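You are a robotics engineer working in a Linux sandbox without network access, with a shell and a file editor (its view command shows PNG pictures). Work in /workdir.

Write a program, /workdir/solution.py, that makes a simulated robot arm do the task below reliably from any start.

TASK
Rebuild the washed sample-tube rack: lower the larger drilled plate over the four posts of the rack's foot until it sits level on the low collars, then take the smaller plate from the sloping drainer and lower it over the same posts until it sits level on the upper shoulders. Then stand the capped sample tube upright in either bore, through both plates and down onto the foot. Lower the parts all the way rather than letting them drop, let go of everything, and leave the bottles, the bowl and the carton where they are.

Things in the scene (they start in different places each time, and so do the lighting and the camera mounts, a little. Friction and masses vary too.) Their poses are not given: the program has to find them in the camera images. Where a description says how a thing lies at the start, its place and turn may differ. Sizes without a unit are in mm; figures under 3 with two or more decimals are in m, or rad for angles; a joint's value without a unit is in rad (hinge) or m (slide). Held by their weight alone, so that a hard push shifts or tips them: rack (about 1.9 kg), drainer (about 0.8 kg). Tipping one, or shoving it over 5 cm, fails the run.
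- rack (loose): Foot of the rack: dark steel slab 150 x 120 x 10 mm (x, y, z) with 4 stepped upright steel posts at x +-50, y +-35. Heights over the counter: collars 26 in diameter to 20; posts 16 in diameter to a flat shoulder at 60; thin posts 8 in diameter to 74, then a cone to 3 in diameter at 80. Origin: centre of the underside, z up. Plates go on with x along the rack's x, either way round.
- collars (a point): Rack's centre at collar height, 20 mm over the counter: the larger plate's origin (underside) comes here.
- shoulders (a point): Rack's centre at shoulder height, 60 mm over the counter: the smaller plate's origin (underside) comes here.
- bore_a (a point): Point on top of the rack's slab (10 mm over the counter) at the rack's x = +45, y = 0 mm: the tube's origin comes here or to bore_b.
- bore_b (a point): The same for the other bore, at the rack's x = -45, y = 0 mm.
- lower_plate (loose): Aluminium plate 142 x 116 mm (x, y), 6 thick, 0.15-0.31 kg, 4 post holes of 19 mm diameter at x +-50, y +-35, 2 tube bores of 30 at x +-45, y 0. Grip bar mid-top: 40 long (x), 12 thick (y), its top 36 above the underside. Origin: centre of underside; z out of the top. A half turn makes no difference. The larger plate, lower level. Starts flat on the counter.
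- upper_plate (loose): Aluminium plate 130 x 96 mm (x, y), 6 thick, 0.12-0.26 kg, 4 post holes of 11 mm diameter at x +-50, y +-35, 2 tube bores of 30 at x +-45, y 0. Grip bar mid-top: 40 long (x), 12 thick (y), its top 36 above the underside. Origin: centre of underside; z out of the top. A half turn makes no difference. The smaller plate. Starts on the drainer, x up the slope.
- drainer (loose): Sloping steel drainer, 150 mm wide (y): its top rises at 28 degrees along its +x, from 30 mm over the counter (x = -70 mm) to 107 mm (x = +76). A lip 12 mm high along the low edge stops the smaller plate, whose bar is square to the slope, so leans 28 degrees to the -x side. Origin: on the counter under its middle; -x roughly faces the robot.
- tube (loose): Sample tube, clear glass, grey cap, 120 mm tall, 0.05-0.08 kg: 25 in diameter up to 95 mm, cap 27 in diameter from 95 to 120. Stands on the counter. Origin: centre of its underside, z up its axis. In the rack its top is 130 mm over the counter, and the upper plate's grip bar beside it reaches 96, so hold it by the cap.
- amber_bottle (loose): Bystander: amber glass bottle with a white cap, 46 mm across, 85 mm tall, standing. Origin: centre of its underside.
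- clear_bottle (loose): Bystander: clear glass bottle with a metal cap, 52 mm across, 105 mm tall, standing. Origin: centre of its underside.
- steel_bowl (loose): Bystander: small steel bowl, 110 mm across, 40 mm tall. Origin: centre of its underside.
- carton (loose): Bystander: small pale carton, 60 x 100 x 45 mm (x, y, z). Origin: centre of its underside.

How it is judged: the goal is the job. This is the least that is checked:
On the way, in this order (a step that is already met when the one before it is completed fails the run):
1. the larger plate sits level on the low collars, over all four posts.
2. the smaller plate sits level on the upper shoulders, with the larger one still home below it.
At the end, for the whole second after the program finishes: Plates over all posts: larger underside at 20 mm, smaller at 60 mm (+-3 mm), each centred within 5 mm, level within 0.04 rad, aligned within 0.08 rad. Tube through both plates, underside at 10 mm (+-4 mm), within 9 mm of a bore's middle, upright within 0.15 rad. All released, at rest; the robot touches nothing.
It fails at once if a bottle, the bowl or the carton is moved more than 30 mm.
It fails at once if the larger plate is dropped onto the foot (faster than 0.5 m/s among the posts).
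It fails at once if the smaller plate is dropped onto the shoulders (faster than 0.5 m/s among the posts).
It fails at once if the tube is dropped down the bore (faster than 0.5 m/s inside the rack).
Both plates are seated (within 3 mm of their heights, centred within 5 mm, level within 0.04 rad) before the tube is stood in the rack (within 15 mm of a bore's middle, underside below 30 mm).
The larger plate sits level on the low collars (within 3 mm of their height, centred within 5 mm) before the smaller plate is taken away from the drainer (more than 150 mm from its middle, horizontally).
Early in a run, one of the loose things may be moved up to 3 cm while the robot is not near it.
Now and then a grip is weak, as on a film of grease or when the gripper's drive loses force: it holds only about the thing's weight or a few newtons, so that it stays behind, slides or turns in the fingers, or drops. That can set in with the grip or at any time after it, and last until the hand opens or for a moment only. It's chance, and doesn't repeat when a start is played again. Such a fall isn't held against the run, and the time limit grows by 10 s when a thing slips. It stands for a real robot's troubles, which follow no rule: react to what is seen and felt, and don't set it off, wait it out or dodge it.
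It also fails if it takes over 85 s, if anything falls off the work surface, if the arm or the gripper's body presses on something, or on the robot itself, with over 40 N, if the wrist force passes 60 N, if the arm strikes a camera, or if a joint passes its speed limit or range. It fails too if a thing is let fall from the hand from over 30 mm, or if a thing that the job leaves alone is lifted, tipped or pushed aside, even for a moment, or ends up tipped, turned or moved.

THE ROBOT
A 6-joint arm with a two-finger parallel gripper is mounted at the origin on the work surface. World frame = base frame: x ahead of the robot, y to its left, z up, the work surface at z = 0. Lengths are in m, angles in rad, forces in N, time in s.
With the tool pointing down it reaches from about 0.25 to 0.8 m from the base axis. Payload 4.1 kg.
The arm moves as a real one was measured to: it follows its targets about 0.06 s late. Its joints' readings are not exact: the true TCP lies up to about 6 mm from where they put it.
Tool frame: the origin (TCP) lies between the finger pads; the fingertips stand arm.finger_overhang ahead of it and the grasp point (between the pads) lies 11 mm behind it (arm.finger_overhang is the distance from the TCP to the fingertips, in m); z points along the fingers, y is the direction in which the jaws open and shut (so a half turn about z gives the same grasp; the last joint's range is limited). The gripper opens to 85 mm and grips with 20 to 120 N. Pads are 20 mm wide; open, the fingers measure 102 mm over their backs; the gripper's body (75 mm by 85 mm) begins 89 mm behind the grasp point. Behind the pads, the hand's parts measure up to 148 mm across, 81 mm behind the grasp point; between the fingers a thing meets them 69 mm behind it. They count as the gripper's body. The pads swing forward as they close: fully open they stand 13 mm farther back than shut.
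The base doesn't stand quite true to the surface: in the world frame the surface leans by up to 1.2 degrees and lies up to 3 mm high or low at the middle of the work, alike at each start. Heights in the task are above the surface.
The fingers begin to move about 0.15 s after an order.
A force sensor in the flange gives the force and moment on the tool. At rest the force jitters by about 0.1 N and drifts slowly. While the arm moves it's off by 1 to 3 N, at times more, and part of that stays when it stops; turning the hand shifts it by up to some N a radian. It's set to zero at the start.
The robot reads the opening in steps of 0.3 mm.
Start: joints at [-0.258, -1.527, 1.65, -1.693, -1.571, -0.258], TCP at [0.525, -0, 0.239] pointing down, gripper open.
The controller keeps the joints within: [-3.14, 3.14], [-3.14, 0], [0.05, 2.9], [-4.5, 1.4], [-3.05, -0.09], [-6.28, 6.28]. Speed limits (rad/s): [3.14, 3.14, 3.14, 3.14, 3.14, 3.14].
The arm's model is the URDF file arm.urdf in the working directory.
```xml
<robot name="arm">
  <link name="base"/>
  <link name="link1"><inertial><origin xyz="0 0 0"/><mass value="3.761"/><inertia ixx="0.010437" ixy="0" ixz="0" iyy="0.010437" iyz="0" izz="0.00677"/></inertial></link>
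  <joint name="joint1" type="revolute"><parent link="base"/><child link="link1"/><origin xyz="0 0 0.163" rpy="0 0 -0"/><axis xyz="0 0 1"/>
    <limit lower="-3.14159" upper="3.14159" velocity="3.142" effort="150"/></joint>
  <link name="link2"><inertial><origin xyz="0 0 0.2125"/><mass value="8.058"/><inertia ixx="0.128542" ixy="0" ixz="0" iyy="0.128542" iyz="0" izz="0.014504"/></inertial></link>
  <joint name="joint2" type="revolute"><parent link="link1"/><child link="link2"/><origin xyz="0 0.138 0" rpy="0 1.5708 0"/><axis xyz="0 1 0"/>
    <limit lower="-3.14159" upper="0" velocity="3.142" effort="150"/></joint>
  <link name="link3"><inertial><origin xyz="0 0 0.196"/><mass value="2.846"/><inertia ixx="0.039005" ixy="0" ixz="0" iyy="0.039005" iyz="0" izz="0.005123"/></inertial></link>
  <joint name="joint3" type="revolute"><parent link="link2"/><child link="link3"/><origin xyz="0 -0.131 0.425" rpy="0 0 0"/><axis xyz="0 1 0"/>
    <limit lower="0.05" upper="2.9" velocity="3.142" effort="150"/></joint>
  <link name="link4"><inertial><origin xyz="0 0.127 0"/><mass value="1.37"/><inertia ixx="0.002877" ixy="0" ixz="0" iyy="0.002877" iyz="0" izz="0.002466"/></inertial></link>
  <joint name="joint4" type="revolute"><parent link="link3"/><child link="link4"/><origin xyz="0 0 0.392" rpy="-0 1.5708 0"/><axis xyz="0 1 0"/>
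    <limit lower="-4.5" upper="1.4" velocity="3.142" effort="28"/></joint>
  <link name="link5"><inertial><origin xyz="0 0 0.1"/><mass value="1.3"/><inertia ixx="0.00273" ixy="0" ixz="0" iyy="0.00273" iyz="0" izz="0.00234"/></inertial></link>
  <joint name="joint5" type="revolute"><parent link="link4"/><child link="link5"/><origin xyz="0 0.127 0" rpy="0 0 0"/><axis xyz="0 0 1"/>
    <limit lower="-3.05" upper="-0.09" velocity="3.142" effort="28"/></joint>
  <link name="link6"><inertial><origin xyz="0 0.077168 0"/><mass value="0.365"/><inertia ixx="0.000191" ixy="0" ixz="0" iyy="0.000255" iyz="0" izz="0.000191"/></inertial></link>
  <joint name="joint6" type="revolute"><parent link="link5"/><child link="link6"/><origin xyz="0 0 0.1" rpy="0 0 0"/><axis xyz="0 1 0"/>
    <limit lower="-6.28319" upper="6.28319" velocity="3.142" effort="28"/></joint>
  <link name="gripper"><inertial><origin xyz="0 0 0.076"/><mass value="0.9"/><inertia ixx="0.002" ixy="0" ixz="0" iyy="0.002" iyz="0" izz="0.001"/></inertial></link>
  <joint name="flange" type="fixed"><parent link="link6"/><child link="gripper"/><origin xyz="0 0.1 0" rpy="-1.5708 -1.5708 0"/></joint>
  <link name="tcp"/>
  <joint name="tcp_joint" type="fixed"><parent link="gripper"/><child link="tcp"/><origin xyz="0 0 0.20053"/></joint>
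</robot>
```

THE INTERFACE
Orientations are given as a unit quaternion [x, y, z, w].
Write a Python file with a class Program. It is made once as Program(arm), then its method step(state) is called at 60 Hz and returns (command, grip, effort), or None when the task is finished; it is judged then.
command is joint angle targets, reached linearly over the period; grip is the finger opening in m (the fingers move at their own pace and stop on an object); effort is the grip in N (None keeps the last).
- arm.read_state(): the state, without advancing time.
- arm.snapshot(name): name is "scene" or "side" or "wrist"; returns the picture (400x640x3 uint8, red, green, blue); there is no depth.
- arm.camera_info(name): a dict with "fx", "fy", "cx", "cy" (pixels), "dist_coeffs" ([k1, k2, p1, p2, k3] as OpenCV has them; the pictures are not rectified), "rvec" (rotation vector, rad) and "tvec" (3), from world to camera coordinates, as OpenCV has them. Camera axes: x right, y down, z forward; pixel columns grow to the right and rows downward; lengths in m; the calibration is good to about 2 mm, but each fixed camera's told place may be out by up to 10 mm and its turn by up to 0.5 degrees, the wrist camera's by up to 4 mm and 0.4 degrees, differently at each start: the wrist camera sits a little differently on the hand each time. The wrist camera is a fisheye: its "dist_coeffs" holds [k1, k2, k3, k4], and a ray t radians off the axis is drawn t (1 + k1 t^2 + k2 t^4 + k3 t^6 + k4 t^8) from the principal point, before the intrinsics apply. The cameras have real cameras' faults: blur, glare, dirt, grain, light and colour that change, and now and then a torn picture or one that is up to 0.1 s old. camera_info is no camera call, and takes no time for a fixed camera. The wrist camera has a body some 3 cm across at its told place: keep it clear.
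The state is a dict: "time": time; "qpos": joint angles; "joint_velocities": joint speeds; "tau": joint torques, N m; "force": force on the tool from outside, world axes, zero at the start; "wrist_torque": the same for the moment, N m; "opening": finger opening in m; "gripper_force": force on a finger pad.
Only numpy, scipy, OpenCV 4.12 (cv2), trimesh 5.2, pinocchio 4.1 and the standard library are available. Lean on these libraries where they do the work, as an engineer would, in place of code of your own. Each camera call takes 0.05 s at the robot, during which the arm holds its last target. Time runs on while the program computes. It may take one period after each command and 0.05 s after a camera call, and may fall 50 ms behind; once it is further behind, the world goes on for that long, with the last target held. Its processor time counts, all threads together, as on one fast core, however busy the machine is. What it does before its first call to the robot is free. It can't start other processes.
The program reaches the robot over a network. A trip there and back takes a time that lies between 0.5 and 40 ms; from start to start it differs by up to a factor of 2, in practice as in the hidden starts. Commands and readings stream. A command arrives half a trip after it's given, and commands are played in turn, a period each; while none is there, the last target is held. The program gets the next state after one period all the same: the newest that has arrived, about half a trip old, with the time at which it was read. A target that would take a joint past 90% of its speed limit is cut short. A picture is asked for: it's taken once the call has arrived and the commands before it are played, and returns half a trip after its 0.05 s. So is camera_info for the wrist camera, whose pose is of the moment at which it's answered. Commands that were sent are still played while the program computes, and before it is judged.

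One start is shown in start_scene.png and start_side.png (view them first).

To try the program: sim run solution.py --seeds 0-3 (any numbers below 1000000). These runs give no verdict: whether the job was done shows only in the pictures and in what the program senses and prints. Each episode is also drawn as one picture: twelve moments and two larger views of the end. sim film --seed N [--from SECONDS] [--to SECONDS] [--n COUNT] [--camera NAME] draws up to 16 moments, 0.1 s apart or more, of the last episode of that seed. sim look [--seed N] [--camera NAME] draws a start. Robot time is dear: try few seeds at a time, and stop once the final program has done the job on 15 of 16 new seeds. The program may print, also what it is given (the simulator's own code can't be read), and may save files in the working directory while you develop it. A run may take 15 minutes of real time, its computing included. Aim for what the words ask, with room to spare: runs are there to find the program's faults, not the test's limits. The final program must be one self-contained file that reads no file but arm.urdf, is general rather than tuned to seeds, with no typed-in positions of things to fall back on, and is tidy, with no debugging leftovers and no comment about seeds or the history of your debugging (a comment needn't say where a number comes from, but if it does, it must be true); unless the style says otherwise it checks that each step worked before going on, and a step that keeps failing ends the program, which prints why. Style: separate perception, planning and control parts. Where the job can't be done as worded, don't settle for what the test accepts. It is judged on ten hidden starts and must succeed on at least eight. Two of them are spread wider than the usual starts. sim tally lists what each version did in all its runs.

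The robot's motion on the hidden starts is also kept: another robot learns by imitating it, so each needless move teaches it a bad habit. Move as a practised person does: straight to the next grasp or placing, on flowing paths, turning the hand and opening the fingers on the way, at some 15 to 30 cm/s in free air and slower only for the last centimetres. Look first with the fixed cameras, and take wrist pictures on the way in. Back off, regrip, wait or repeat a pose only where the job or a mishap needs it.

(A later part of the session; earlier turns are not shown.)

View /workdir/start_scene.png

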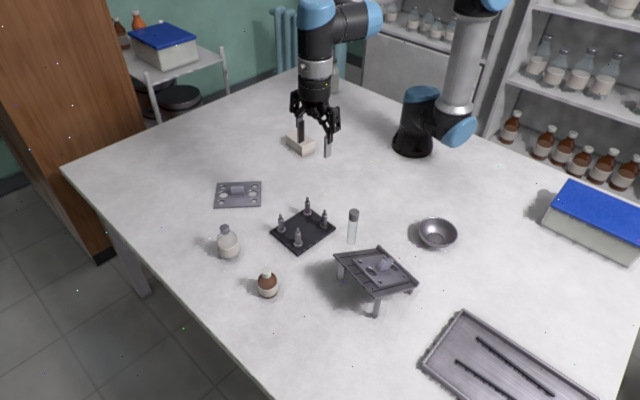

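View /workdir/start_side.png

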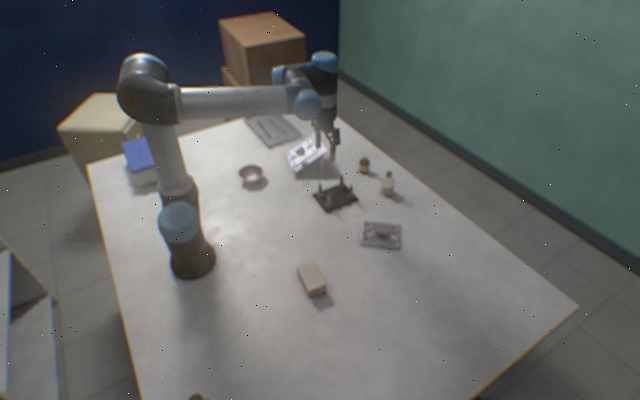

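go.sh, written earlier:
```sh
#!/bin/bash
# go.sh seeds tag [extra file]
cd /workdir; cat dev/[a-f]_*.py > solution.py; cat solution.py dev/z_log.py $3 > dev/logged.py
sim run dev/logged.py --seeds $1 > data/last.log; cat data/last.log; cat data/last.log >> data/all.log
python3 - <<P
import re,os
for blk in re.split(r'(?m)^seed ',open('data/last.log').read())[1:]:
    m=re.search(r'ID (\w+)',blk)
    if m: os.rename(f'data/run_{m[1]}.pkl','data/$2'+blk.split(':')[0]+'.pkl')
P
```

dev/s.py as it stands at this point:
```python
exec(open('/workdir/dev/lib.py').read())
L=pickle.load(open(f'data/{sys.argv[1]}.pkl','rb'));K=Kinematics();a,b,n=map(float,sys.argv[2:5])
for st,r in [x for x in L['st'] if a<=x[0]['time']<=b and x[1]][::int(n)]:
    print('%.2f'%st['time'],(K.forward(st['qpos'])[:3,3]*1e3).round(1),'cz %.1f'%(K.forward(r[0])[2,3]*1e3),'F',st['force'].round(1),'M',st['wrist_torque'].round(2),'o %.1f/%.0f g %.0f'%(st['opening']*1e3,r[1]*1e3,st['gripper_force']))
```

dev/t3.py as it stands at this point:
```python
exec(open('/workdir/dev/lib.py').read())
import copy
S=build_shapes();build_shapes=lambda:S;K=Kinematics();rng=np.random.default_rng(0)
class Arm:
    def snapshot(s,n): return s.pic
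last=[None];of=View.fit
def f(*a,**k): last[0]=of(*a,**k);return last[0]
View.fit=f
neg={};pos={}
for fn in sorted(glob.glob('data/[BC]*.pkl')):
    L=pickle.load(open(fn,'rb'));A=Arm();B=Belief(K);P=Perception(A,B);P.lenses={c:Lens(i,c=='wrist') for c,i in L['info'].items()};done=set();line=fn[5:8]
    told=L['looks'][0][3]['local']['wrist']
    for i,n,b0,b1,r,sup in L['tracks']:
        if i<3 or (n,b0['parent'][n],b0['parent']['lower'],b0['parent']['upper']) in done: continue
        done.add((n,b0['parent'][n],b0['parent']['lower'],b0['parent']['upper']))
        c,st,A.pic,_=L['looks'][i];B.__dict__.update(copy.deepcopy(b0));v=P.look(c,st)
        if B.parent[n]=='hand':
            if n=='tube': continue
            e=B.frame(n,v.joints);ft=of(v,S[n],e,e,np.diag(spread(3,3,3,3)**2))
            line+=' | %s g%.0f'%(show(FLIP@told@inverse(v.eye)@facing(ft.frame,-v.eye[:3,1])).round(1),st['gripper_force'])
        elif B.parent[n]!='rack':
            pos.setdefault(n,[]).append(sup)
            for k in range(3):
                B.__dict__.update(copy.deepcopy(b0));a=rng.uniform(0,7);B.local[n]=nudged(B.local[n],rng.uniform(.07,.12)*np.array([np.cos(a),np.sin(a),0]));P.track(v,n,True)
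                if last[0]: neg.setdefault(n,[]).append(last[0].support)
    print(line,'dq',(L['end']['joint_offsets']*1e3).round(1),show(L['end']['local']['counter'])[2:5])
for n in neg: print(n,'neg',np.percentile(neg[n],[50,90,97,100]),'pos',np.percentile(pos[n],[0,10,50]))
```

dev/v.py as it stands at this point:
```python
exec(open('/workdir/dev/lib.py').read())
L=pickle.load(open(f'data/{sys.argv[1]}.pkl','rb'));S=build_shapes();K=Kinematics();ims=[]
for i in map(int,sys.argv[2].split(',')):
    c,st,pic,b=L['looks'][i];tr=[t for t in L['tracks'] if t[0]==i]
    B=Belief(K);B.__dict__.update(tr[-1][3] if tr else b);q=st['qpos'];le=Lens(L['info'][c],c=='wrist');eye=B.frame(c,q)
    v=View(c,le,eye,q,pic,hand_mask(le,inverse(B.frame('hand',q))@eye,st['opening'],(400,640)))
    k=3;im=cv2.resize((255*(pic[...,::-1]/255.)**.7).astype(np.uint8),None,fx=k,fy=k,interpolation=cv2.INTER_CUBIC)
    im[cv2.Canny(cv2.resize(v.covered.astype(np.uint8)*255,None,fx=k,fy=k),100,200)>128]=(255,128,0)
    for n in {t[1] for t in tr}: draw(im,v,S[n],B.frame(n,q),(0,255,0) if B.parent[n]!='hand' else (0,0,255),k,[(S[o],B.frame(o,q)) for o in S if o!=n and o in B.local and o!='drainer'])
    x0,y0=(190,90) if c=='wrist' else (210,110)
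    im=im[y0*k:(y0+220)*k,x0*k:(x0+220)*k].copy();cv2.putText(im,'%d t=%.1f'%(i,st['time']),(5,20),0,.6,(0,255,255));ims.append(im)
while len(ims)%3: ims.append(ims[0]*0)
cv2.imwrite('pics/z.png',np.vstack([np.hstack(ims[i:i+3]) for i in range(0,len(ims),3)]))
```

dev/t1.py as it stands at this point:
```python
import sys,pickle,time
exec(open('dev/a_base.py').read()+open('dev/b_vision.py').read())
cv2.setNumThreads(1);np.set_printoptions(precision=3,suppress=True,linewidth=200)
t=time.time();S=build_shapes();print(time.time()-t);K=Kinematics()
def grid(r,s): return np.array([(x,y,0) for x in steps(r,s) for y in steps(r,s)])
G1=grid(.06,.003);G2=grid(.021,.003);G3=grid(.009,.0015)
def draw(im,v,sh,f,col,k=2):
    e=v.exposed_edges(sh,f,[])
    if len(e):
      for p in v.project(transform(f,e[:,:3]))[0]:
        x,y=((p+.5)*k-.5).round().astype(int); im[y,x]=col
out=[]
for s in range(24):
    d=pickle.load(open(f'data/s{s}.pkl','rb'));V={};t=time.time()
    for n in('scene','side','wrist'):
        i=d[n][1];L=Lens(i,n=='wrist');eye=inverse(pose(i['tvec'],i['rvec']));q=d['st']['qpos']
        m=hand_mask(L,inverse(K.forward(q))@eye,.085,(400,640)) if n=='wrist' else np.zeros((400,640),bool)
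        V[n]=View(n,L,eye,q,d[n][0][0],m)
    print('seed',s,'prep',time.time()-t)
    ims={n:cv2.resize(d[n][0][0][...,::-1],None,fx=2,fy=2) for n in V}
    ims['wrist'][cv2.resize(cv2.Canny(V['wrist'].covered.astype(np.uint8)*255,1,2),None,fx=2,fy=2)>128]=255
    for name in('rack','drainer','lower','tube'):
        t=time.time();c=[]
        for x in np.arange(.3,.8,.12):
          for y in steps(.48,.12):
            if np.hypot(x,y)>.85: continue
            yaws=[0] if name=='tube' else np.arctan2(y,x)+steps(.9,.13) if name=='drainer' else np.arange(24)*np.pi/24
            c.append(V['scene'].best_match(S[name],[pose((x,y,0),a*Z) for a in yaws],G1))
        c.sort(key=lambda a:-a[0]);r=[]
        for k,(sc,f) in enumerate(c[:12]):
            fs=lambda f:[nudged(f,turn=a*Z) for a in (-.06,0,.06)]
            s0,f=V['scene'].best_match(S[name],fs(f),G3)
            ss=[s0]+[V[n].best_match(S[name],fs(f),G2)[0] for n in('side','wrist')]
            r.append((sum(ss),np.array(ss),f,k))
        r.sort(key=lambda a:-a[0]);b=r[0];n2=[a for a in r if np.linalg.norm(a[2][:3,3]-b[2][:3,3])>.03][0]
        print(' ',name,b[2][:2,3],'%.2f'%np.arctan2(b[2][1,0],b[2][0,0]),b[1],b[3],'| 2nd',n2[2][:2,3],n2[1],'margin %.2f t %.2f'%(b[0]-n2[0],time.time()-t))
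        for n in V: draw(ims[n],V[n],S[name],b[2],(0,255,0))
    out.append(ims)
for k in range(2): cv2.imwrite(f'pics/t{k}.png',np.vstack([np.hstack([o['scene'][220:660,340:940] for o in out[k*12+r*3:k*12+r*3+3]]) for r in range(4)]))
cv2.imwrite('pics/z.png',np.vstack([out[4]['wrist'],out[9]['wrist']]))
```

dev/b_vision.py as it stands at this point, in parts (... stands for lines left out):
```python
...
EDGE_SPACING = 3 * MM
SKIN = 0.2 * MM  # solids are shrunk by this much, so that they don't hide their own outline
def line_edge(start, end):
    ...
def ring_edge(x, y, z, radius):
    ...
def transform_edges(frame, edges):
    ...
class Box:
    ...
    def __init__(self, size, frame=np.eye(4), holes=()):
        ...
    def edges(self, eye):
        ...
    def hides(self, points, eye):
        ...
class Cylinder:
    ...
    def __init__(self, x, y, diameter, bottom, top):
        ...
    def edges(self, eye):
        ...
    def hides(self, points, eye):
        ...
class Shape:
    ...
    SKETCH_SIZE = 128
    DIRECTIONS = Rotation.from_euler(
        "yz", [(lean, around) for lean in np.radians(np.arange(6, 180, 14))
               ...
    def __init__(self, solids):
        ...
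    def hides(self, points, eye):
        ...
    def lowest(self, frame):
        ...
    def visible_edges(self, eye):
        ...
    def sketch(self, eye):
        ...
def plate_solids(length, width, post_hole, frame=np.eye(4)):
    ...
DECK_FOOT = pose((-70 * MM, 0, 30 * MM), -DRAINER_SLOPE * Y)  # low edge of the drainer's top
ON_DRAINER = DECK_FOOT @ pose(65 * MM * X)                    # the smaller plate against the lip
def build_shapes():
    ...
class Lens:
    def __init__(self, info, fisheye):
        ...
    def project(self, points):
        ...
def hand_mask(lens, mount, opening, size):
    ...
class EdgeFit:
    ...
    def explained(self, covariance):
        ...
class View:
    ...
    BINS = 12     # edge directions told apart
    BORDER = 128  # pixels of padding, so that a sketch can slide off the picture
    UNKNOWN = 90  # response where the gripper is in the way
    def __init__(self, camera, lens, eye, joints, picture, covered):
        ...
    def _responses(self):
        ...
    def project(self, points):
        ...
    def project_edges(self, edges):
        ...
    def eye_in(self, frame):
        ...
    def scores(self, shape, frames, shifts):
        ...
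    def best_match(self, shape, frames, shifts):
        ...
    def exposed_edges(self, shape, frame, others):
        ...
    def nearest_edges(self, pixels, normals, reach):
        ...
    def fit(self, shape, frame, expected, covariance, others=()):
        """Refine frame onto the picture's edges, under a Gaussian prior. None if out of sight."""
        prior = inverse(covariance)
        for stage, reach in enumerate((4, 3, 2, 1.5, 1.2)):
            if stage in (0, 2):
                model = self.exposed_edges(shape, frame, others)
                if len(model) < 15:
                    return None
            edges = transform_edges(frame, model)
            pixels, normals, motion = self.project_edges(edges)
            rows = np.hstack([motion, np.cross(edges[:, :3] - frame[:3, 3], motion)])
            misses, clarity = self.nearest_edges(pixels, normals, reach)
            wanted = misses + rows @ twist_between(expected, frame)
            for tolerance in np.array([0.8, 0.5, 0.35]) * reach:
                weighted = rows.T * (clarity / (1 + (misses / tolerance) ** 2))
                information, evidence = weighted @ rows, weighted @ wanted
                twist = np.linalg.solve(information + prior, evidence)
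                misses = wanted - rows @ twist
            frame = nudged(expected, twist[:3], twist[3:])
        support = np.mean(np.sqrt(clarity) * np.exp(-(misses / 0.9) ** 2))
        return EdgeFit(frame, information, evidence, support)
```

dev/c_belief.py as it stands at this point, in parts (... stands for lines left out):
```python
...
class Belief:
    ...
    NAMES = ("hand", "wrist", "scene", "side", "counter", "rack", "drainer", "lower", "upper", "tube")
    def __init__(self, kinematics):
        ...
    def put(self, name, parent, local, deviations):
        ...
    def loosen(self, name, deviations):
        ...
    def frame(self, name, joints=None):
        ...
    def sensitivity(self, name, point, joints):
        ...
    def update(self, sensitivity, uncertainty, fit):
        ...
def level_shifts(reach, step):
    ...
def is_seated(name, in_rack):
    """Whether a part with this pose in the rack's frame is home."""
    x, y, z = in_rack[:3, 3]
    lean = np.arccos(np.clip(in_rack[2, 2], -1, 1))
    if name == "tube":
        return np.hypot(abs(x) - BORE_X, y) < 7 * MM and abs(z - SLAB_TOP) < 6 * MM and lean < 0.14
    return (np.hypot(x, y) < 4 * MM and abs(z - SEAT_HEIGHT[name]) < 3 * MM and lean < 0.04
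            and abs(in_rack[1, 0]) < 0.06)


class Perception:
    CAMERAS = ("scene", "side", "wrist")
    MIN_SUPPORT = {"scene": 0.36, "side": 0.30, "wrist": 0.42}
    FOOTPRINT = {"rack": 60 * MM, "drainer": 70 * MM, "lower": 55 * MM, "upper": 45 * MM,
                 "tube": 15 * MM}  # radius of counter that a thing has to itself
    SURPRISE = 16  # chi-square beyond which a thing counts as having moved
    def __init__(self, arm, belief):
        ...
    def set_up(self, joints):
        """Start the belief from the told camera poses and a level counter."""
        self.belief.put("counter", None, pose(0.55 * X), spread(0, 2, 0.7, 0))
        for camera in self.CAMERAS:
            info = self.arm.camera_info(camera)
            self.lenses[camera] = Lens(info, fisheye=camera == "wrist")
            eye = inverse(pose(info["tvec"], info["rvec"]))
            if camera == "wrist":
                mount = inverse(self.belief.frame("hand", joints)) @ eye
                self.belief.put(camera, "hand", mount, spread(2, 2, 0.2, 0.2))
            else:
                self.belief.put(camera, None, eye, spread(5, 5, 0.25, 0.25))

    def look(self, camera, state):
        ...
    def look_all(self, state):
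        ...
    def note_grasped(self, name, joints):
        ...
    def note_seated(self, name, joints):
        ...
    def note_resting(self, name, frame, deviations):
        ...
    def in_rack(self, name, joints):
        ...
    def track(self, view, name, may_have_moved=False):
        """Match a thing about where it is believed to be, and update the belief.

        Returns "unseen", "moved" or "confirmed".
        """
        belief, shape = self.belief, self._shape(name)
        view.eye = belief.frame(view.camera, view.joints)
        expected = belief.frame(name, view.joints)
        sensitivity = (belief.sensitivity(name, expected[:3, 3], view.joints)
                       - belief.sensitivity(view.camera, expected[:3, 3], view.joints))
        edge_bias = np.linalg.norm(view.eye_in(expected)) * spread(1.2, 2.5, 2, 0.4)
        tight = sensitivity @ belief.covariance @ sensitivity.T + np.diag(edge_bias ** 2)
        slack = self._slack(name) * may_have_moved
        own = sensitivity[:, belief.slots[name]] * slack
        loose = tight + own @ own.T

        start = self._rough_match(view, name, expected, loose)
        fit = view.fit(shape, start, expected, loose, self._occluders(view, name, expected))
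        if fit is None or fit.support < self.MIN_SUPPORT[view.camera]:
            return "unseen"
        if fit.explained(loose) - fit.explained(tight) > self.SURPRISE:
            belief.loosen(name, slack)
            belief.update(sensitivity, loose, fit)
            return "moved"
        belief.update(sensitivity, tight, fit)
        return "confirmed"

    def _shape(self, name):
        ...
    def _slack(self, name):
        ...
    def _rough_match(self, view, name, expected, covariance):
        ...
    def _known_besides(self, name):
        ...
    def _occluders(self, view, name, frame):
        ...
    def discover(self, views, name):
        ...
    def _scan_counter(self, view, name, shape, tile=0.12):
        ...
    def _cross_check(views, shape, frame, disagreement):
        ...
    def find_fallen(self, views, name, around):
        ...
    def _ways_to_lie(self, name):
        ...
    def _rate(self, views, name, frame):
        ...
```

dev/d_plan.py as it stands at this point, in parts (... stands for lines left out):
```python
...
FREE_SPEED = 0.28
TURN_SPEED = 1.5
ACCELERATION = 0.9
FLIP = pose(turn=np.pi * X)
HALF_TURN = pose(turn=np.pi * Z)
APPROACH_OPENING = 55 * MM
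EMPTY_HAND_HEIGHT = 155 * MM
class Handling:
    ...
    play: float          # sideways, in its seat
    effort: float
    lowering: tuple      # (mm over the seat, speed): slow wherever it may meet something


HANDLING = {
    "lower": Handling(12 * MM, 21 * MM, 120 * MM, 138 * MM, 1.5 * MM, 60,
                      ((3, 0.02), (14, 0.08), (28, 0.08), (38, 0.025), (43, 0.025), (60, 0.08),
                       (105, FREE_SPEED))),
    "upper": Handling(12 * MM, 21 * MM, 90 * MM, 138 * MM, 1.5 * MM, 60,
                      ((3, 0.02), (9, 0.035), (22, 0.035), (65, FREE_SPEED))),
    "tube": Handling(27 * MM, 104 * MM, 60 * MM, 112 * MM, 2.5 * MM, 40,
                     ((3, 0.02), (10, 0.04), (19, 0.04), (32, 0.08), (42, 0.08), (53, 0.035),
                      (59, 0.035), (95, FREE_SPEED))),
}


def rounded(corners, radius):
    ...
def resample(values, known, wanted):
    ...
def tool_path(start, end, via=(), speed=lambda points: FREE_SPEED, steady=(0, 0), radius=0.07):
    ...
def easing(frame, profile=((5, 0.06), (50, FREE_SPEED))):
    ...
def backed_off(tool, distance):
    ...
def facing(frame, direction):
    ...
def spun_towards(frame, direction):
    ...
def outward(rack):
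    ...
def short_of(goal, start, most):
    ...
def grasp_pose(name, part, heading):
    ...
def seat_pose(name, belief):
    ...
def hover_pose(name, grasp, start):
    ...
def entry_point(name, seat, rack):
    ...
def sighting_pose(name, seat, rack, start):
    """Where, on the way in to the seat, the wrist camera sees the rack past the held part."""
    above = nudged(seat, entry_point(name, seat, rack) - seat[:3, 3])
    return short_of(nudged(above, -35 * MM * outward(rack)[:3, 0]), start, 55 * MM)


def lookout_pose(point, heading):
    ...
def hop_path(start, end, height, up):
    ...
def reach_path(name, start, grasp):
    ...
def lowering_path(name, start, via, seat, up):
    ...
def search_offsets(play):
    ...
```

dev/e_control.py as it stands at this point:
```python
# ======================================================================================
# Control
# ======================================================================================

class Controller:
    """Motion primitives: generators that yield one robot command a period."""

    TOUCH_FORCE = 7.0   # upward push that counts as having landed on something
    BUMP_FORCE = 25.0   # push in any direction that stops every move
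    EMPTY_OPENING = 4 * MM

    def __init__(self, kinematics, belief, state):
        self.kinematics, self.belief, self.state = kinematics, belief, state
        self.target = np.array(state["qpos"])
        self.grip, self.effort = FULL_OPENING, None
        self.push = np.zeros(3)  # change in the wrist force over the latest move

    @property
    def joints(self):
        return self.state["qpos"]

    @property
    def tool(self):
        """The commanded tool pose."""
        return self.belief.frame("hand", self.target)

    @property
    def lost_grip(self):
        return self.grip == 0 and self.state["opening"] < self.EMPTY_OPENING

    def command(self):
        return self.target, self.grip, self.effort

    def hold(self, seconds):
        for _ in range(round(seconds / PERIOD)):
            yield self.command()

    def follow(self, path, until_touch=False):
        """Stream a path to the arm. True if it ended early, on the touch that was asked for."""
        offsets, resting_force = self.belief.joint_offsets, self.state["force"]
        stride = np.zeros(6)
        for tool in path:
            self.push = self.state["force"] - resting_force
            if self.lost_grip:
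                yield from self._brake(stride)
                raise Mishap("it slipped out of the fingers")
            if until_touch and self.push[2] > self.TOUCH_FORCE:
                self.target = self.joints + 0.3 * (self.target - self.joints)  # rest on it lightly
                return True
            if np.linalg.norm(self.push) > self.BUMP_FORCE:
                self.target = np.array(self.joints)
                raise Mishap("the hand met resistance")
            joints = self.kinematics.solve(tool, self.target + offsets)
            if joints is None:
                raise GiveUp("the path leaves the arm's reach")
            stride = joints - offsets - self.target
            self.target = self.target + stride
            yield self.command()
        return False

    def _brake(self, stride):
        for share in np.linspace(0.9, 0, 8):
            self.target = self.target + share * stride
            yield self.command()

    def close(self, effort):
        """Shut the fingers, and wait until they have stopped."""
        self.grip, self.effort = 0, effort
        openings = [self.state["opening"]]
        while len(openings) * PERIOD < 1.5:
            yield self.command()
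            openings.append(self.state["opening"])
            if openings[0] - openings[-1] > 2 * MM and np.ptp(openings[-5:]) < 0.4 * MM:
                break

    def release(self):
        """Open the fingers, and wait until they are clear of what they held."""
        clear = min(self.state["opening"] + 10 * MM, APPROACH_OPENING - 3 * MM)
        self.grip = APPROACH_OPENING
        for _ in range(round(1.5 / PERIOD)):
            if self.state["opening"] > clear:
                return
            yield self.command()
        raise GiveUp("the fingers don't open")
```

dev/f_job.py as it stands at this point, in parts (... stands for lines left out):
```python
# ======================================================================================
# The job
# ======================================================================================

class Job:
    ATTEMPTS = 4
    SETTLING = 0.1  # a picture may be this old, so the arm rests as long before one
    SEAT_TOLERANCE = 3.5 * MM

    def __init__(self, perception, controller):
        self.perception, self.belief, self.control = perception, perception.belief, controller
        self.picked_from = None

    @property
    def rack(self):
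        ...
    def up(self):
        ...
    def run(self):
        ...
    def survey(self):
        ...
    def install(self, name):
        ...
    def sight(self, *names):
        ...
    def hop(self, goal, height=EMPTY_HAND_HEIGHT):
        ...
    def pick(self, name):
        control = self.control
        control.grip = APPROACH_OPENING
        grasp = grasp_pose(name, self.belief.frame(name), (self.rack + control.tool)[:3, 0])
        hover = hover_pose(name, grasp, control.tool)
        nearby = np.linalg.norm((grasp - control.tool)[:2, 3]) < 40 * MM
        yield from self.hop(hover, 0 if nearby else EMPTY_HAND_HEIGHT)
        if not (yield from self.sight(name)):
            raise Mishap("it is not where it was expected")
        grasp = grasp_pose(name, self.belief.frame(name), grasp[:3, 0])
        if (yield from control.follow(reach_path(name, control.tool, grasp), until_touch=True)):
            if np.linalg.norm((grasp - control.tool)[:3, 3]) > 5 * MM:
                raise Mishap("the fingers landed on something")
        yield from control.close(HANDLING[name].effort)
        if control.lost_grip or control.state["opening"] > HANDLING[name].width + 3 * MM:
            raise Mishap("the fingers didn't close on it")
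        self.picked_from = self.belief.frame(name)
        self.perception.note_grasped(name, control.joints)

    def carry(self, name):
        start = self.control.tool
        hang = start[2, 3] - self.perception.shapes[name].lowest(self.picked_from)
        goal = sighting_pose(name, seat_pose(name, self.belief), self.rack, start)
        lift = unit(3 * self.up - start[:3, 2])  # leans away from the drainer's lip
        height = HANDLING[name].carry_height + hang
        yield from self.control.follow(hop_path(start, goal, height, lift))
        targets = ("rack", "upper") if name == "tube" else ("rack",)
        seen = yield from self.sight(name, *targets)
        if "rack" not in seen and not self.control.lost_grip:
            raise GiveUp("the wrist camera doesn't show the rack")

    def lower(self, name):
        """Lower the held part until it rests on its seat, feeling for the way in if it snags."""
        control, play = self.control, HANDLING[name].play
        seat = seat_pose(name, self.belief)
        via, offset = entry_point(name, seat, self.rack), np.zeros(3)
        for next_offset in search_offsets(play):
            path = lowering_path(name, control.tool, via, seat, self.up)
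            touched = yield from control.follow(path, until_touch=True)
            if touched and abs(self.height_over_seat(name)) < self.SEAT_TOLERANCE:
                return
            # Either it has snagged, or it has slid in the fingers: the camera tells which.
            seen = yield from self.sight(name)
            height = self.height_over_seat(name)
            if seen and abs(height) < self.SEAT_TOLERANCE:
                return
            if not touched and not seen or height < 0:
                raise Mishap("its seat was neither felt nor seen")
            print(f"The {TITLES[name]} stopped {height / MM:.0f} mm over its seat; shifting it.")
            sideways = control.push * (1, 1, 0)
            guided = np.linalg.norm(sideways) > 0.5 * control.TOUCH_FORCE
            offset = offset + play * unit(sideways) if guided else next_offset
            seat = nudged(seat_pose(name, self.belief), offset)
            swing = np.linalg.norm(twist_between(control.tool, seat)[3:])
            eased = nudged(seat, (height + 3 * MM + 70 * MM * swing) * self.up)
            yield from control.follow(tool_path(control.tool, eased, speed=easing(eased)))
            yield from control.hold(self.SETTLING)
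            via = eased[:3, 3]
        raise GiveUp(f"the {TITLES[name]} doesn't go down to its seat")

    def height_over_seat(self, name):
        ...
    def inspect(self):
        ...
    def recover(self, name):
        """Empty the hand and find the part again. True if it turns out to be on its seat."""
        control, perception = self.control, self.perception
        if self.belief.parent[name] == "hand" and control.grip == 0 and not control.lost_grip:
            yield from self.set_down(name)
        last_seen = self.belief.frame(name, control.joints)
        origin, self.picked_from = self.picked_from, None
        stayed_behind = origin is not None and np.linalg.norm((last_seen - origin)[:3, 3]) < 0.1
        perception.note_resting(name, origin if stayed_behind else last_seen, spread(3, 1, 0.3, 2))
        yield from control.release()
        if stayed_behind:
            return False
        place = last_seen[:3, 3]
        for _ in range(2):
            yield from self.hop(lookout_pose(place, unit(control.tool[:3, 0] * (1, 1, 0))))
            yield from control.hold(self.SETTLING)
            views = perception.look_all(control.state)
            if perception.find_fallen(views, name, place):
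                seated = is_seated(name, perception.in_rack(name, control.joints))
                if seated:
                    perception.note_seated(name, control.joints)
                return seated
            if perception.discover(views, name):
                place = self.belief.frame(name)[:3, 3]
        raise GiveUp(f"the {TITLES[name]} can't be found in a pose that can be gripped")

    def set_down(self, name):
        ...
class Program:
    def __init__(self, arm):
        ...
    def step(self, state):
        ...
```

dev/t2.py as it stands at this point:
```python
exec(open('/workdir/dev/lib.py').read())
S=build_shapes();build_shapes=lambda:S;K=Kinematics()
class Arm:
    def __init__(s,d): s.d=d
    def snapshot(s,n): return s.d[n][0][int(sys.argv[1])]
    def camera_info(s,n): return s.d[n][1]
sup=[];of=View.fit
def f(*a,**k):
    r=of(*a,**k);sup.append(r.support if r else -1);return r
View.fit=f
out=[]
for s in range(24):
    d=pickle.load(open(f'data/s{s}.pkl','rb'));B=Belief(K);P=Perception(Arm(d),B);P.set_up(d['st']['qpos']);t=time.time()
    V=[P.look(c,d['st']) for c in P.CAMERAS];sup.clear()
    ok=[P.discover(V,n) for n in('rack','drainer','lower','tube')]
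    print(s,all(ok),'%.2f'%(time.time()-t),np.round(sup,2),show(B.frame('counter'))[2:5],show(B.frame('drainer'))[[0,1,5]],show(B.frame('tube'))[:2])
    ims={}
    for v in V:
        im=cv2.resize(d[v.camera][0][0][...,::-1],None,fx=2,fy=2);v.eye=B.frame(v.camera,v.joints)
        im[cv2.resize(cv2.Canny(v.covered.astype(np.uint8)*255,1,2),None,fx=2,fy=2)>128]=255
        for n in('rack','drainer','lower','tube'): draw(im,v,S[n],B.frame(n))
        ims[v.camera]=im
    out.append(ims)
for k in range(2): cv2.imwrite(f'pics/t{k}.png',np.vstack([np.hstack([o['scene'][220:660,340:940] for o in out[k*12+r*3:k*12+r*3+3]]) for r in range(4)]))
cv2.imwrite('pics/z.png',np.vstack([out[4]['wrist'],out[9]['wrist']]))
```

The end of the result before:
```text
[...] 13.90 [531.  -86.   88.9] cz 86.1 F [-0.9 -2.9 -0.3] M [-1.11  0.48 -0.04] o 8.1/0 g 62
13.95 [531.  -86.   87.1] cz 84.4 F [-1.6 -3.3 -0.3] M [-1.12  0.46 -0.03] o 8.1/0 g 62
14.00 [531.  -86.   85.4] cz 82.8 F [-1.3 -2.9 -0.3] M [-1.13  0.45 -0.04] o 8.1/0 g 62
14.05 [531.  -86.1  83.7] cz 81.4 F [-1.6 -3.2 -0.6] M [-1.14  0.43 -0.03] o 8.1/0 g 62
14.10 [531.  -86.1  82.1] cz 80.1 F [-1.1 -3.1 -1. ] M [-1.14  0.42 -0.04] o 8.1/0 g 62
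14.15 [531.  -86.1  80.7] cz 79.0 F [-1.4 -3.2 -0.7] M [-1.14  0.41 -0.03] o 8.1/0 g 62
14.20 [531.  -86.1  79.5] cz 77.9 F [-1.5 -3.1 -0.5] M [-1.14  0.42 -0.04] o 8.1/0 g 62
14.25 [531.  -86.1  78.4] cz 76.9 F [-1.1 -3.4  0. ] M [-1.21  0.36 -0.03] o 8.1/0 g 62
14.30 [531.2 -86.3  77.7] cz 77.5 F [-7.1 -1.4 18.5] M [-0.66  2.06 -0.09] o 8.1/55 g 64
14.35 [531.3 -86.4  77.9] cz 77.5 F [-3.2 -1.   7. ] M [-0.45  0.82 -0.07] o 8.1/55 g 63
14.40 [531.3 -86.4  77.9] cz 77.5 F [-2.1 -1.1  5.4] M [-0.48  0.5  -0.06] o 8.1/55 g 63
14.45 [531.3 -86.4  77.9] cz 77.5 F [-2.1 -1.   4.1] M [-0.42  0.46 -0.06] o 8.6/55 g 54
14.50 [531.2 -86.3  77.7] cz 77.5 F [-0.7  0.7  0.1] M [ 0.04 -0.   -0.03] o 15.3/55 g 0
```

```bash
cd /workdir; cat > dev/t4.py <<'E'
exec(open('/workdir/dev/lib.py').read())
import copy
S=build_shapes();build_shapes=lambda:S;K=Kinematics()
class Arm:
    def snapshot(s,n): return s.pic
R={};res={};T={}
for fn in sorted(glob.glob('data/[BC]*.pkl')):
    L=pickle.load(open(fn,'rb'));A=Arm();B=Belief(K);P=Perception(A,B);P.lenses={c:Lens(i,c=='wrist') for c,i in L['info'].items()}
    st=[x for x in L['st'] if x[1]];k=0
    for j in range(1,len(st)-30):
        if st[j-1][1][1]==0 and st[j][1][1]>0 and st[j][0]['opening']>.005:
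            w=lambda a,b:np.mean([np.r_[x[0]['force'],x[0]['wrist_torque']] for x in st[j+a:j+b]],0)
            d=w(1,9)-w(-22,-14);T.setdefault(k,[]).append([(d[3]-.22*d[1])/d[2]*1e3,-(d[4]+.22*d[0])/d[2]*1e3]);k+=1
    for i,n,b0,b1,r,sup in L['tracks']:
        if i<2 or r=='unseen' or n=='tube' or i>11: continue
        c,s,A.pic,_=L['looks'][i];B.__dict__.update(copy.deepcopy(b1));v=P.look(c,s)
        e=B.frame(n,v.joints);sh=P._shape(n);oc=P._occluders(v,n,e);ft=v.fit(sh,e,e,np.diag(spread(3,5,3,3)**2),oc)
        H=B.frame('hand',v.joints)@FLIP;t=twist_between(e,ft.frame)
        key=(n,B.parent[n],i==2,len(sh.solids))
        R.setdefault(key,[]).append(np.r_[t[:3]@H[:3,:3]*1e3,np.degrees(t[3:]@H[:3,:3])])
        if B.parent[n]=='hand':
            m=v.exposed_edges(sh,e,oc);px,no,mo=v.project_edges(transform_edges(e,m));d,cl=v.nearest_edges(px,no,2)
            for a,b,c_,p in zip(m,d[:,None]*no,cl,px):
                if c_>.3: res.setdefault((n,*a[:3].round(4)),[]).append(np.r_[p,b])
for k,v in R.items(): print(k,len(v),np.median(v,0).round(2),np.std(v,0).round(2))
for k,v in T.items(): print('contact y,x mm',k,np.round(v).T)
im=np.full((800,1800,3),255,np.uint8)
for k,v in res.items():
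    if len(v)>6:
        v=np.median(v,0);p=(v[:2]-(210,140))*5.5+(900*(k[0]=='upper'),0);cv2.circle(im,tuple(p.astype(int)),2,(0,0,0) if k[3]>.001 else (255,0,0),-1);cv2.line(im,tuple(p.astype(int)),tuple((p+v[2:]*40).astype(int)),(0,0,255))
cv2.imwrite('pics/z.png',im)
E
python3 dev/t4.py
```

View /workdir/pics/z.png

```text
('rack', 'counter', True, 13) 16 [ 0.    0.04 -0.69 -0.44 -0.28  0.06] [0.08 0.09 0.21 0.31 0.21 0.06]
('drainer', 'counter', True, 2) 16 [0.19 0.07 1.08 0.31 0.53 0.18] [0.52 1.82 1.48 1.19 0.88 0.35]
('lower', 'counter', True, 2) 16 [ 0.03 -0.09 -1.12 -0.3  -0.2  -0.07] [0.5  2.95 4.6  1.11 0.87 0.32]
('lower', 'counter', False, 2) 22 [-0.03  0.    0.02 -0.07 -0.6  -0.  ] [0.18 0.32 1.72 1.25 0.62 0.21]
('lower', 'hand', False, 2) 16 [ 0.04 -0.08 -0.29  1.09 -0.34  0.03] [0.06 0.13 0.35 0.55 0.42 0.17]
('rack', 'counter', False, 13) 18 [-0.02 -0.06 -1.    0.12  0.2   0.01] [0.14 0.13 0.74 0.27 0.2  0.05]
('upper', 'drainer', False, 2) 15 [ 0.03  0.01  0.26  0.13  0.38 -0.05] [0.09 0.06 0.37 0.8  0.82 0.22]
('upper', 'hand', False, 2) 22 [ 0.05  0.06 -0.85  1.55  0.02 -0.15] [0.12 0.21 0.67 0.5  0.94 0.31]
('rack', 'counter', False, 15) 15 [ 0.03  0.4  -0.76  1.02  0.16  0.06] [0.61 1.17 1.84 1.6  0.81 0.23]
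('rack', 'counter', False, 17) 16 [ 0.3   0.19  0.77  0.59 -0.51 -0.03] [0.31 0.77 1.55 1.14 1.22 0.12]
('upper', 'rack', False, 2) 8 [-0.   -0.    1.91 -0.89  0.54  0.07] [0.11 0.35 2.63 1.78 0.74 0.08]
contact y,x mm 0 [[ -4.  10. -22.  31. -11.   2.   3.  -5.   6.  13.  -5. -11.   8.   4. -18.]
 [ -8.   9.  10.  17.  21.  32.  19.   1.  -8. -16.   1.   1.  24.  13.  21.]]
contact y,x mm 1 [[   1.  -18.    0. 1042.  -16.   20.   12.   -5.   -5.   23.   27.    6.    7.    8.]
 [ -39.  -30.    7.  250.   14.   32.   -9.  -14.   -5.  -25.  -19.  -25.  -11.   17.]]
contact y,x mm 2 [[ -6. -21.  32.  22.  20.  -7.  15. -14. -14.   4. -16. -13.   0.   3.]
 [ -0.   7.  18.  -1.   3.  -5.   7. -10.  -7.  -5.  -8.  -7. -21. -11.]]
```

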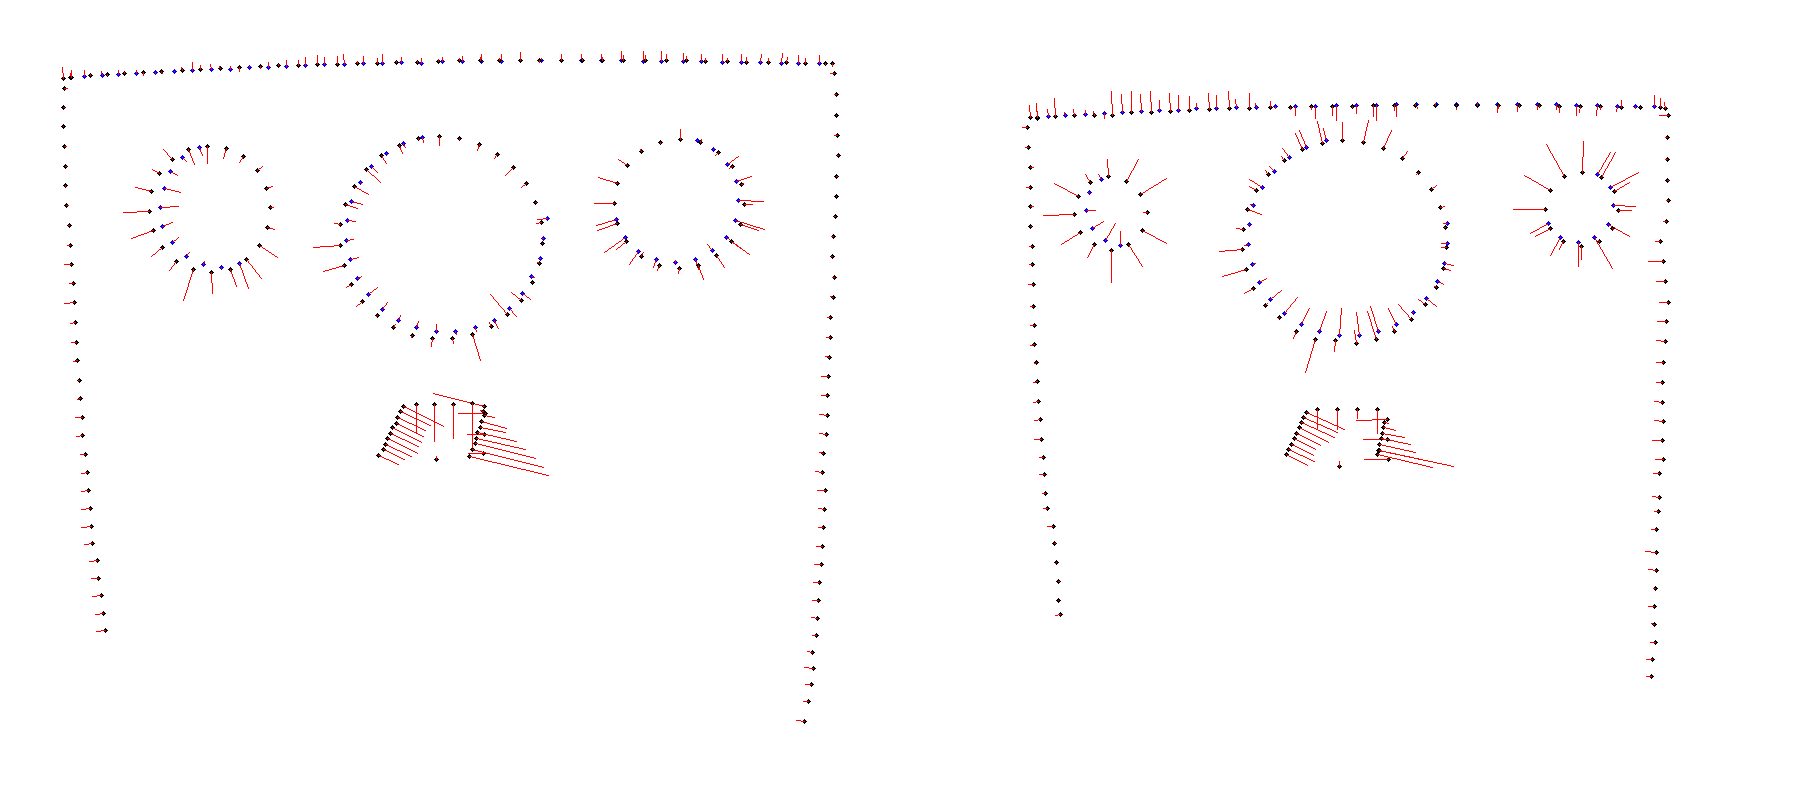

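```bash
cd /workdir; python3 - <<'E'
exec(open('dev/ed.py').read())
ed('b_vision.py','if len(model) < 15:','if len(model) < max(15, 0.04 * len(shape.points)):')
ed('c_belief.py','spread(1.2, 2.5, 2, 0.4)','spread(1.2, 3.5, 5, 0.6)','mount, spread(2, 2, 0.2, 0.2)','mount, spread(2.5, 2, 0.15, 0.15)',
'''        if fit is None or fit.support < self.MIN_SUPPORT[view.camera]:
''','''        held = belief.parent[name] == "hand"  # then it is known to be there: faint edges will do
        if fit is None or fit.support < self.MIN_SUPPORT[view.camera] * (0.75 if held else 1):
''','"wrist": 0.42','"wrist": 0.40')
ed('d_plan.py','''    above = nudged(seat, entry_point(name, seat, rack) - seat[:3, 3])
    return short_of(nudged(above, -35 * MM * outward(rack)[:3, 0]), start, 55 * MM)
''','''    aside = (start - seat)[:3, 3] @ rack[:3, 1]
    aside = np.clip(aside / 3, -50 * MM, 50 * MM) if name == "tube" else np.copysign(65 * MM, aside)
    point = entry_point(name, seat, rack) + rack[:3, :3] @ (-40 * MM, aside, 0)
    return nudged(seat, point - seat[:3, 3])
''','((3, 0.02), (14, 0.08)','((5, 0.02), (15, 0.08)','((3, 0.02), (9, 0.035)','((5, 0.02), (10, 0.035)')
ed('e_control.py','''    def command(self):''','''    @property
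    def weak_grip(self):
        return self.state["gripper_force"] < self.effort / 3

    def command(self):''')
ed('f_job.py','ATTEMPTS = 4','ATTEMPTS = 5','SEAT_TOLERANCE = 3.5 * MM','SEAT_TOLERANCE = 4 * MM  # of the measured height; the nearest ledge is 14 mm over a seat',
'''        yield from control.close(HANDLING[name].effort)
''','''        yield from control.close(HANDLING[name].effort)
        if control.weak_grip and not control.lost_grip:
            print(f"The grip on the {TITLES[name]} feels weak; gripping again.")
            yield from control.release()
            yield from control.close(HANDLING[name].effort)
''',
'''        if "rack" not in seen and not self.control.lost_grip:
            raise GiveUp("the wrist camera doesn't show the rack")
''','''        if "rack" not in seen:
            yield from self.hop(nudged(goal, -45 * MM * self.rack[:3, 0]), 0)
            if "rack" not in (yield from self.sight(name, *targets)):
                raise GiveUp("the wrist camera doesn't show the rack")
''',
'''            if touched and abs(self.height_over_seat(name)) < self.SEAT_TOLERANCE:
                return
''','''            sideways = control.push * (1, 1, 0)
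            guided = np.linalg.norm(sideways) > 0.5 * max(control.push[2], control.TOUCH_FORCE)
            highest = self.SEAT_TOLERANCE * (1 if guided else 1.75)  # a square push is no rubbing
            if touched and -self.SEAT_TOLERANCE < self.height_over_seat(name) < highest:
                return
''','''            sideways = control.push * (1, 1, 0)
            guided = np.linalg.norm(sideways) > 0.5 * control.TOUCH_FORCE
''','',
'''origin is not None and np.linalg.norm((last_seen - origin)[:3, 3]) < 0.1''','''origin is not None and np.linalg.norm((last_seen - origin)[:3, 3]) < 0.07''')
E
cat > dev/y_drop.py <<'E'

# development only: fault injection
PLAN=FAULTS
_Q=Program
_sp=seat_pose; CUR={}
def seat_pose(n,b):
    t=_sp(n,b)
    return nudged(t,np.array(CUR['f'][2])*MM) if CUR.get('f') and CUR['f'][0]==n and CUR['f'][1]=='off' else t
class Program(_Q):
    t0=None
    def step(s,st):
        r=super().step(st)
        if r is None: return r
        f=CUR['f']=PLAN[hashlib.md5(np.array(LOG['info']['scene']['tvec']).tobytes()).hexdigest()[:6]]
        if f[1]=='drop':
            if s.t0 is None and s.perception.belief.parent.get(f[0])=='hand': s.t0=st['time']
            if s.t0 and 0<st['time']-s.t0-f[2]<.25: return r[0],HANDLING[f[0]].width+.004,r[2]
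        return r
E
cat > dev/inj.py <<'E'
import sys,pickle,hashlib,numpy as np
F=eval(sys.argv[1]);h=lambda s:hashlib.md5(np.array(pickle.load(open(f'data/s{s}.pkl','rb'))['scene'][1]['tvec']).tobytes()).hexdigest()[:6]
open('dev/y_cur.py','w').write(open('dev/y_drop.py').read().replace('FAULTS',repr({h(s):v for s,v in F.items()})))
E
python3 dev/inj.py "{6:('tube','off',(3,2,0)),7:('lower','drop',.8),8:('upper','drop',.8),9:('tube','drop',.6),10:('upper','drop',1.9),11:('lower','off',(2,-1.5,0))}"; dev/go.sh 6-11 D dev/y_cur.py
```

```text
seed 6: ran (23.49 s, 0.55 s of it while the program computed)
  peaks : {'wrist_N': 13.37, 'joint_speed': 0.55}
    SEAT lower [-0.  -0.2 21.4 -0.   0.  -0. ] rub 0.33 t 8.0
    13.3 6 wrist upper confirmed 0.46 d [ 0.4 -0.   0.1] [ 0.  -0.  -0.1]
    13.3 6 wrist rack confirmed 0.48 d [-1.4 -0.5 -0.6] [-0.1  0.2  0. ]
    SEAT upper [-0.  -0.4 63.  -0.   0.  -0. ] rub 0.78 t 14.9
    18.8 8 wrist rack confirmed 0.51 d [-0.1  0.1  0.1] [ 0.  -0.1  0. ]
    18.8 8 wrist upper confirmed 0.49 d [-0.1  0.6  0.1] [ 0.  -0.1  0.1]
    SEAT tube [-42.3   2.1   9.8  -0.    0.   -0. ] rub 0.58 t 21.0
    Done: both plates are seated and the tube stands in the rack.
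    ID abf365 [0.59 0.64 0.64 0.59 0.46 0.48 0.79 0.74 0.51 0.49 0.6 ]
seed 7: ran (31.06 s, 2.37 s of it while the program computed)
  peaks : {'wrist_N': 13.14, 'joint_speed': 0.61}
    5.5 s, larger plate: it slipped out of the fingers.
    6.4 5 side lower confirmed 0.46 d [-0.   0.2 -0.2] [ 0.1 -0.1  0. ]
    SEAT lower [   0.1    0.    22.3   -0.     0.  -180. ] rub 0.04 t 14.5
    SEAT upper [ -0.    0.1  62.2  -0.    0.  180. ] rub 0.15 t 22.3
    23.8 11 wrist tube moved 0.88 d [23.   7.8 -0.3] [ 0.  -0.1  0. ]
    SEAT tube [ 45.   -0.3   9.3  -0.   -0.  180. ] rub 0.03 t 28.6
    Done: both plates are seated and the tube stands in the rack.
    ID 046c37 [0.65 0.66 0.46 0.55 0.58 0.62 0.67 0.74 0.56 0.57 0.88 0.88 0.75 0.67 0.67 0.59]
seed 8: ran (30.28 s, 2.14 s of it while the program computed)
  peaks : {'wrist_N': 15.77, 'joint_speed': 0.54}
    2.2 3 wrist lower moved 0.59 d [18.   7.4  0.7] [-0.2  0.   0.6]
    SEAT lower [ 0.  -0.  21.3 -0.   0.   0. ] rub 0.03 t 8.2
    13.1 s, smaller plate: it slipped out of the fingers.
    14.1 8 side upper confirmed 0.45 d [-0.  -0.  -0.3] [ 0.2 -0.4  0. ]
    14.1 7 scene upper confirmed 0.37 d [ 0.1 -0.1 -0.1] [-0.  -0.4 -0.1]
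    SEAT upper [-0.1  0.  62.9  0.   0.   0. ] rub 0.15 t 21.8
    SEAT tube [-45.    0.4   9.5   0.   -0.   -0. ] rub 0.03 t 27.8
    28.9 14 wrist tube confirmed 0.55 d [ 0.7  4.  -0.2] [ 0.7 -0.1 -0. ]
    Done: both plates are seated and the tube stands in the rack.
    ID 003599 [0.59 0.58 0.64 0.67 0.73 0.6  0.45 0.37 0.56 0.55 0.58 0.8  0.9  0.63 0.61 0.55]
seed 9: ran (35.85 s, 3.23 s of it while the program computed)
  peaks : {'wrist_N': 23.44, 'joint_speed': 0.83}
    2.5 3 wrist lower moved 0.66 d [-14.   20.3   0.4] [-0.1 -0.   0. ]
    SEAT lower [-0.1  0.  21.   0.   0.   0. ] rub 0.04 t 8.6
    13.8 7 wrist rack confirmed 0.52 d [-0.5  0.  -0.1] [0.  0.  0.1]
    SEAT upper [-0.  -0.1 62.1 -0.   0.  -0. ] rub 0.15 t 15.5
    19.5 9 wrist tube unseen 0.17 d [0. 0. 0.] [-0. -0.  0.]
    19.6 10 wrist tube unseen -1.00 d [0. 0. 0.] [-0. -0.  0.]
    19.7 11 wrist tube unseen -1.00 d [0. 0. 0.] [-0. -0.  0.]
    19.9 s, tube: it slipped out of the fingers.
    20.8 13 side tube confirmed 0.42 d [-0.   0.1 -0.3] [-0.5  0.1  0.1]
    20.8 12 scene tube unseen -1.00 d [0. 0. 0.] [ 0. -0.  0.]
    24.5 s, tube: the fingers landed on something.
    26.1 17 side tube confirmed 0.48 d [ 0.1 -0.1 -1. ] [-0.1 -0.3 -0. ]
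    26.1 16 scene tube unseen -1.00 d [0. 0. 0.] [ 0.  0. -0.]
    28.9 19 wrist tube moved 0.68 d [18.3 -4.8  0.5] [-0.3  0.8 -1.6]
    29.6 s, tube: the fingers landed on something.
    30.9 22 side tube confirmed 0.34 d [-0.1 -0.  -0.2] [-0.1  0.   0. ]
    30.9 21 scene tube confirmed 0.40 d [ 0.6 -0.2 -0.9] [-0.6 -0.3  0. ]
    34.1 s, tube: the fingers didn't close on it.
    34.5 s, tube: the hand met resistance.
    Stopped: the tube is not seated after 5 attempts.
    ID fb627e [ 0.66  0.66  0.68  0.69  0.63  0.58  0.52  0.81  0.17  0.58  0.65 -1.   -1.    0.82  0.42 -1.    0.71  0.58  0.48 -1.    0.68  0.65  0.86  0.34  0.4   0.64]
seed 10: ran (30.49 s, 2.04 s of it while the program computed)
  peaks : {'wrist_N': 32.92, 'joint_speed': 0.61}
    SEAT lower [ -0.1   0.3  22.1  -0.   -0.  180. ] rub 0.55 t 8.1
    14.0 s, smaller plate: it slipped out of the fingers.
    14.4 s, smaller plate: the hand met resistance.
    15.5 8 side upper confirmed 0.47 d [-0.1 -0.  -0.3] [0.2 0.  0. ]
    15.5 7 scene upper confirmed 0.50 d [-0.2  0.1 -0.4] [-0.   0.1  0. ]
    20.2 11 wrist rack moved 0.56 d [ -2.1 -12.2  -0.3] [0.1 0.  0.5]
    SEAT upper [ -0.1   0.5  63.6  -0.1  -0.  180. ] rub 1.46 t 21.8
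    23.3 13 wrist tube moved 0.83 d [-13.8   9.9  -0.5] [ 0.  -0.1  0.6]
    SEAT tube [ 44.7   0.1   9.4  -0.   -0.  180. ] rub 0.06 t 28.0
    Done: both plates are seated and the tube stands in the rack.
    ID 3d8180 [0.66 0.67 0.67 0.75 0.59 0.6  0.64 0.47 0.5  0.66 0.6  0.56 0.57 0.83 0.84 0.85 0.62 0.64 0.69]
seed 11: ran (31.88 s, 1.39 s of it while the program computed)
  peaks : {'wrist_N': 25.98, 'joint_speed': 0.36}
    2.2 3 wrist lower moved 0.60 d [  4.6 -17.4   0.2] [-0.   0.   0.2]
    The larger plate stopped 41 mm over its seat; shifting it.
    The larger plate stopped 41 mm over its seat; shifting it.
    SEAT lower [  -0.8    0.4   20.6    0.     0.  -180. ] rub 0.31 t 9.8
    16.7 9 wrist rack confirmed 0.54 d [ 0.5 -0.8 -0. ] [ 0.  -0.1 -0.1]
    SEAT upper [ -0.1   0.   64.2  -0.   -0.  180. ] rub 0.03 t 18.2
    21.8 s, tube: it slipped out of the fingers.
    22.6 12 side tube confirmed 0.31 d [0.  0.  0.1] [-0.1  0.1 -0. ]
    SEAT tube [ 44.8   0.1   7.9  -0.   -0.  180. ] rub 0.02 t 29.4
    30.5 16 wrist tube confirmed 0.49 d [ 0.9  0.1 -0. ] [ 0.2  0.2 -0. ]
    Done: both plates are seated and the tube stands in the rack.
    ID 89e1c7 [0.6  0.61 0.73 0.68 0.6  0.6  0.7  0.59 0.54 0.85 0.88 0.31 0.71 0.9  0.93 0.56 0.61 0.49]
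seed 6 drawn, picture: /workdir/pics/film_48_6.png
seed 7 drawn, picture: /workdir/pics/film_48_7.png
seed 8 drawn, picture: /workdir/pics/film_48_8.png
seed 9 drawn, picture: /workdir/pics/film_48_9.png
seed 10 drawn, picture: /workdir/pics/film_48_10.png
seed 11 drawn, picture: /workdir/pics/film_48_11.png
6 run
```

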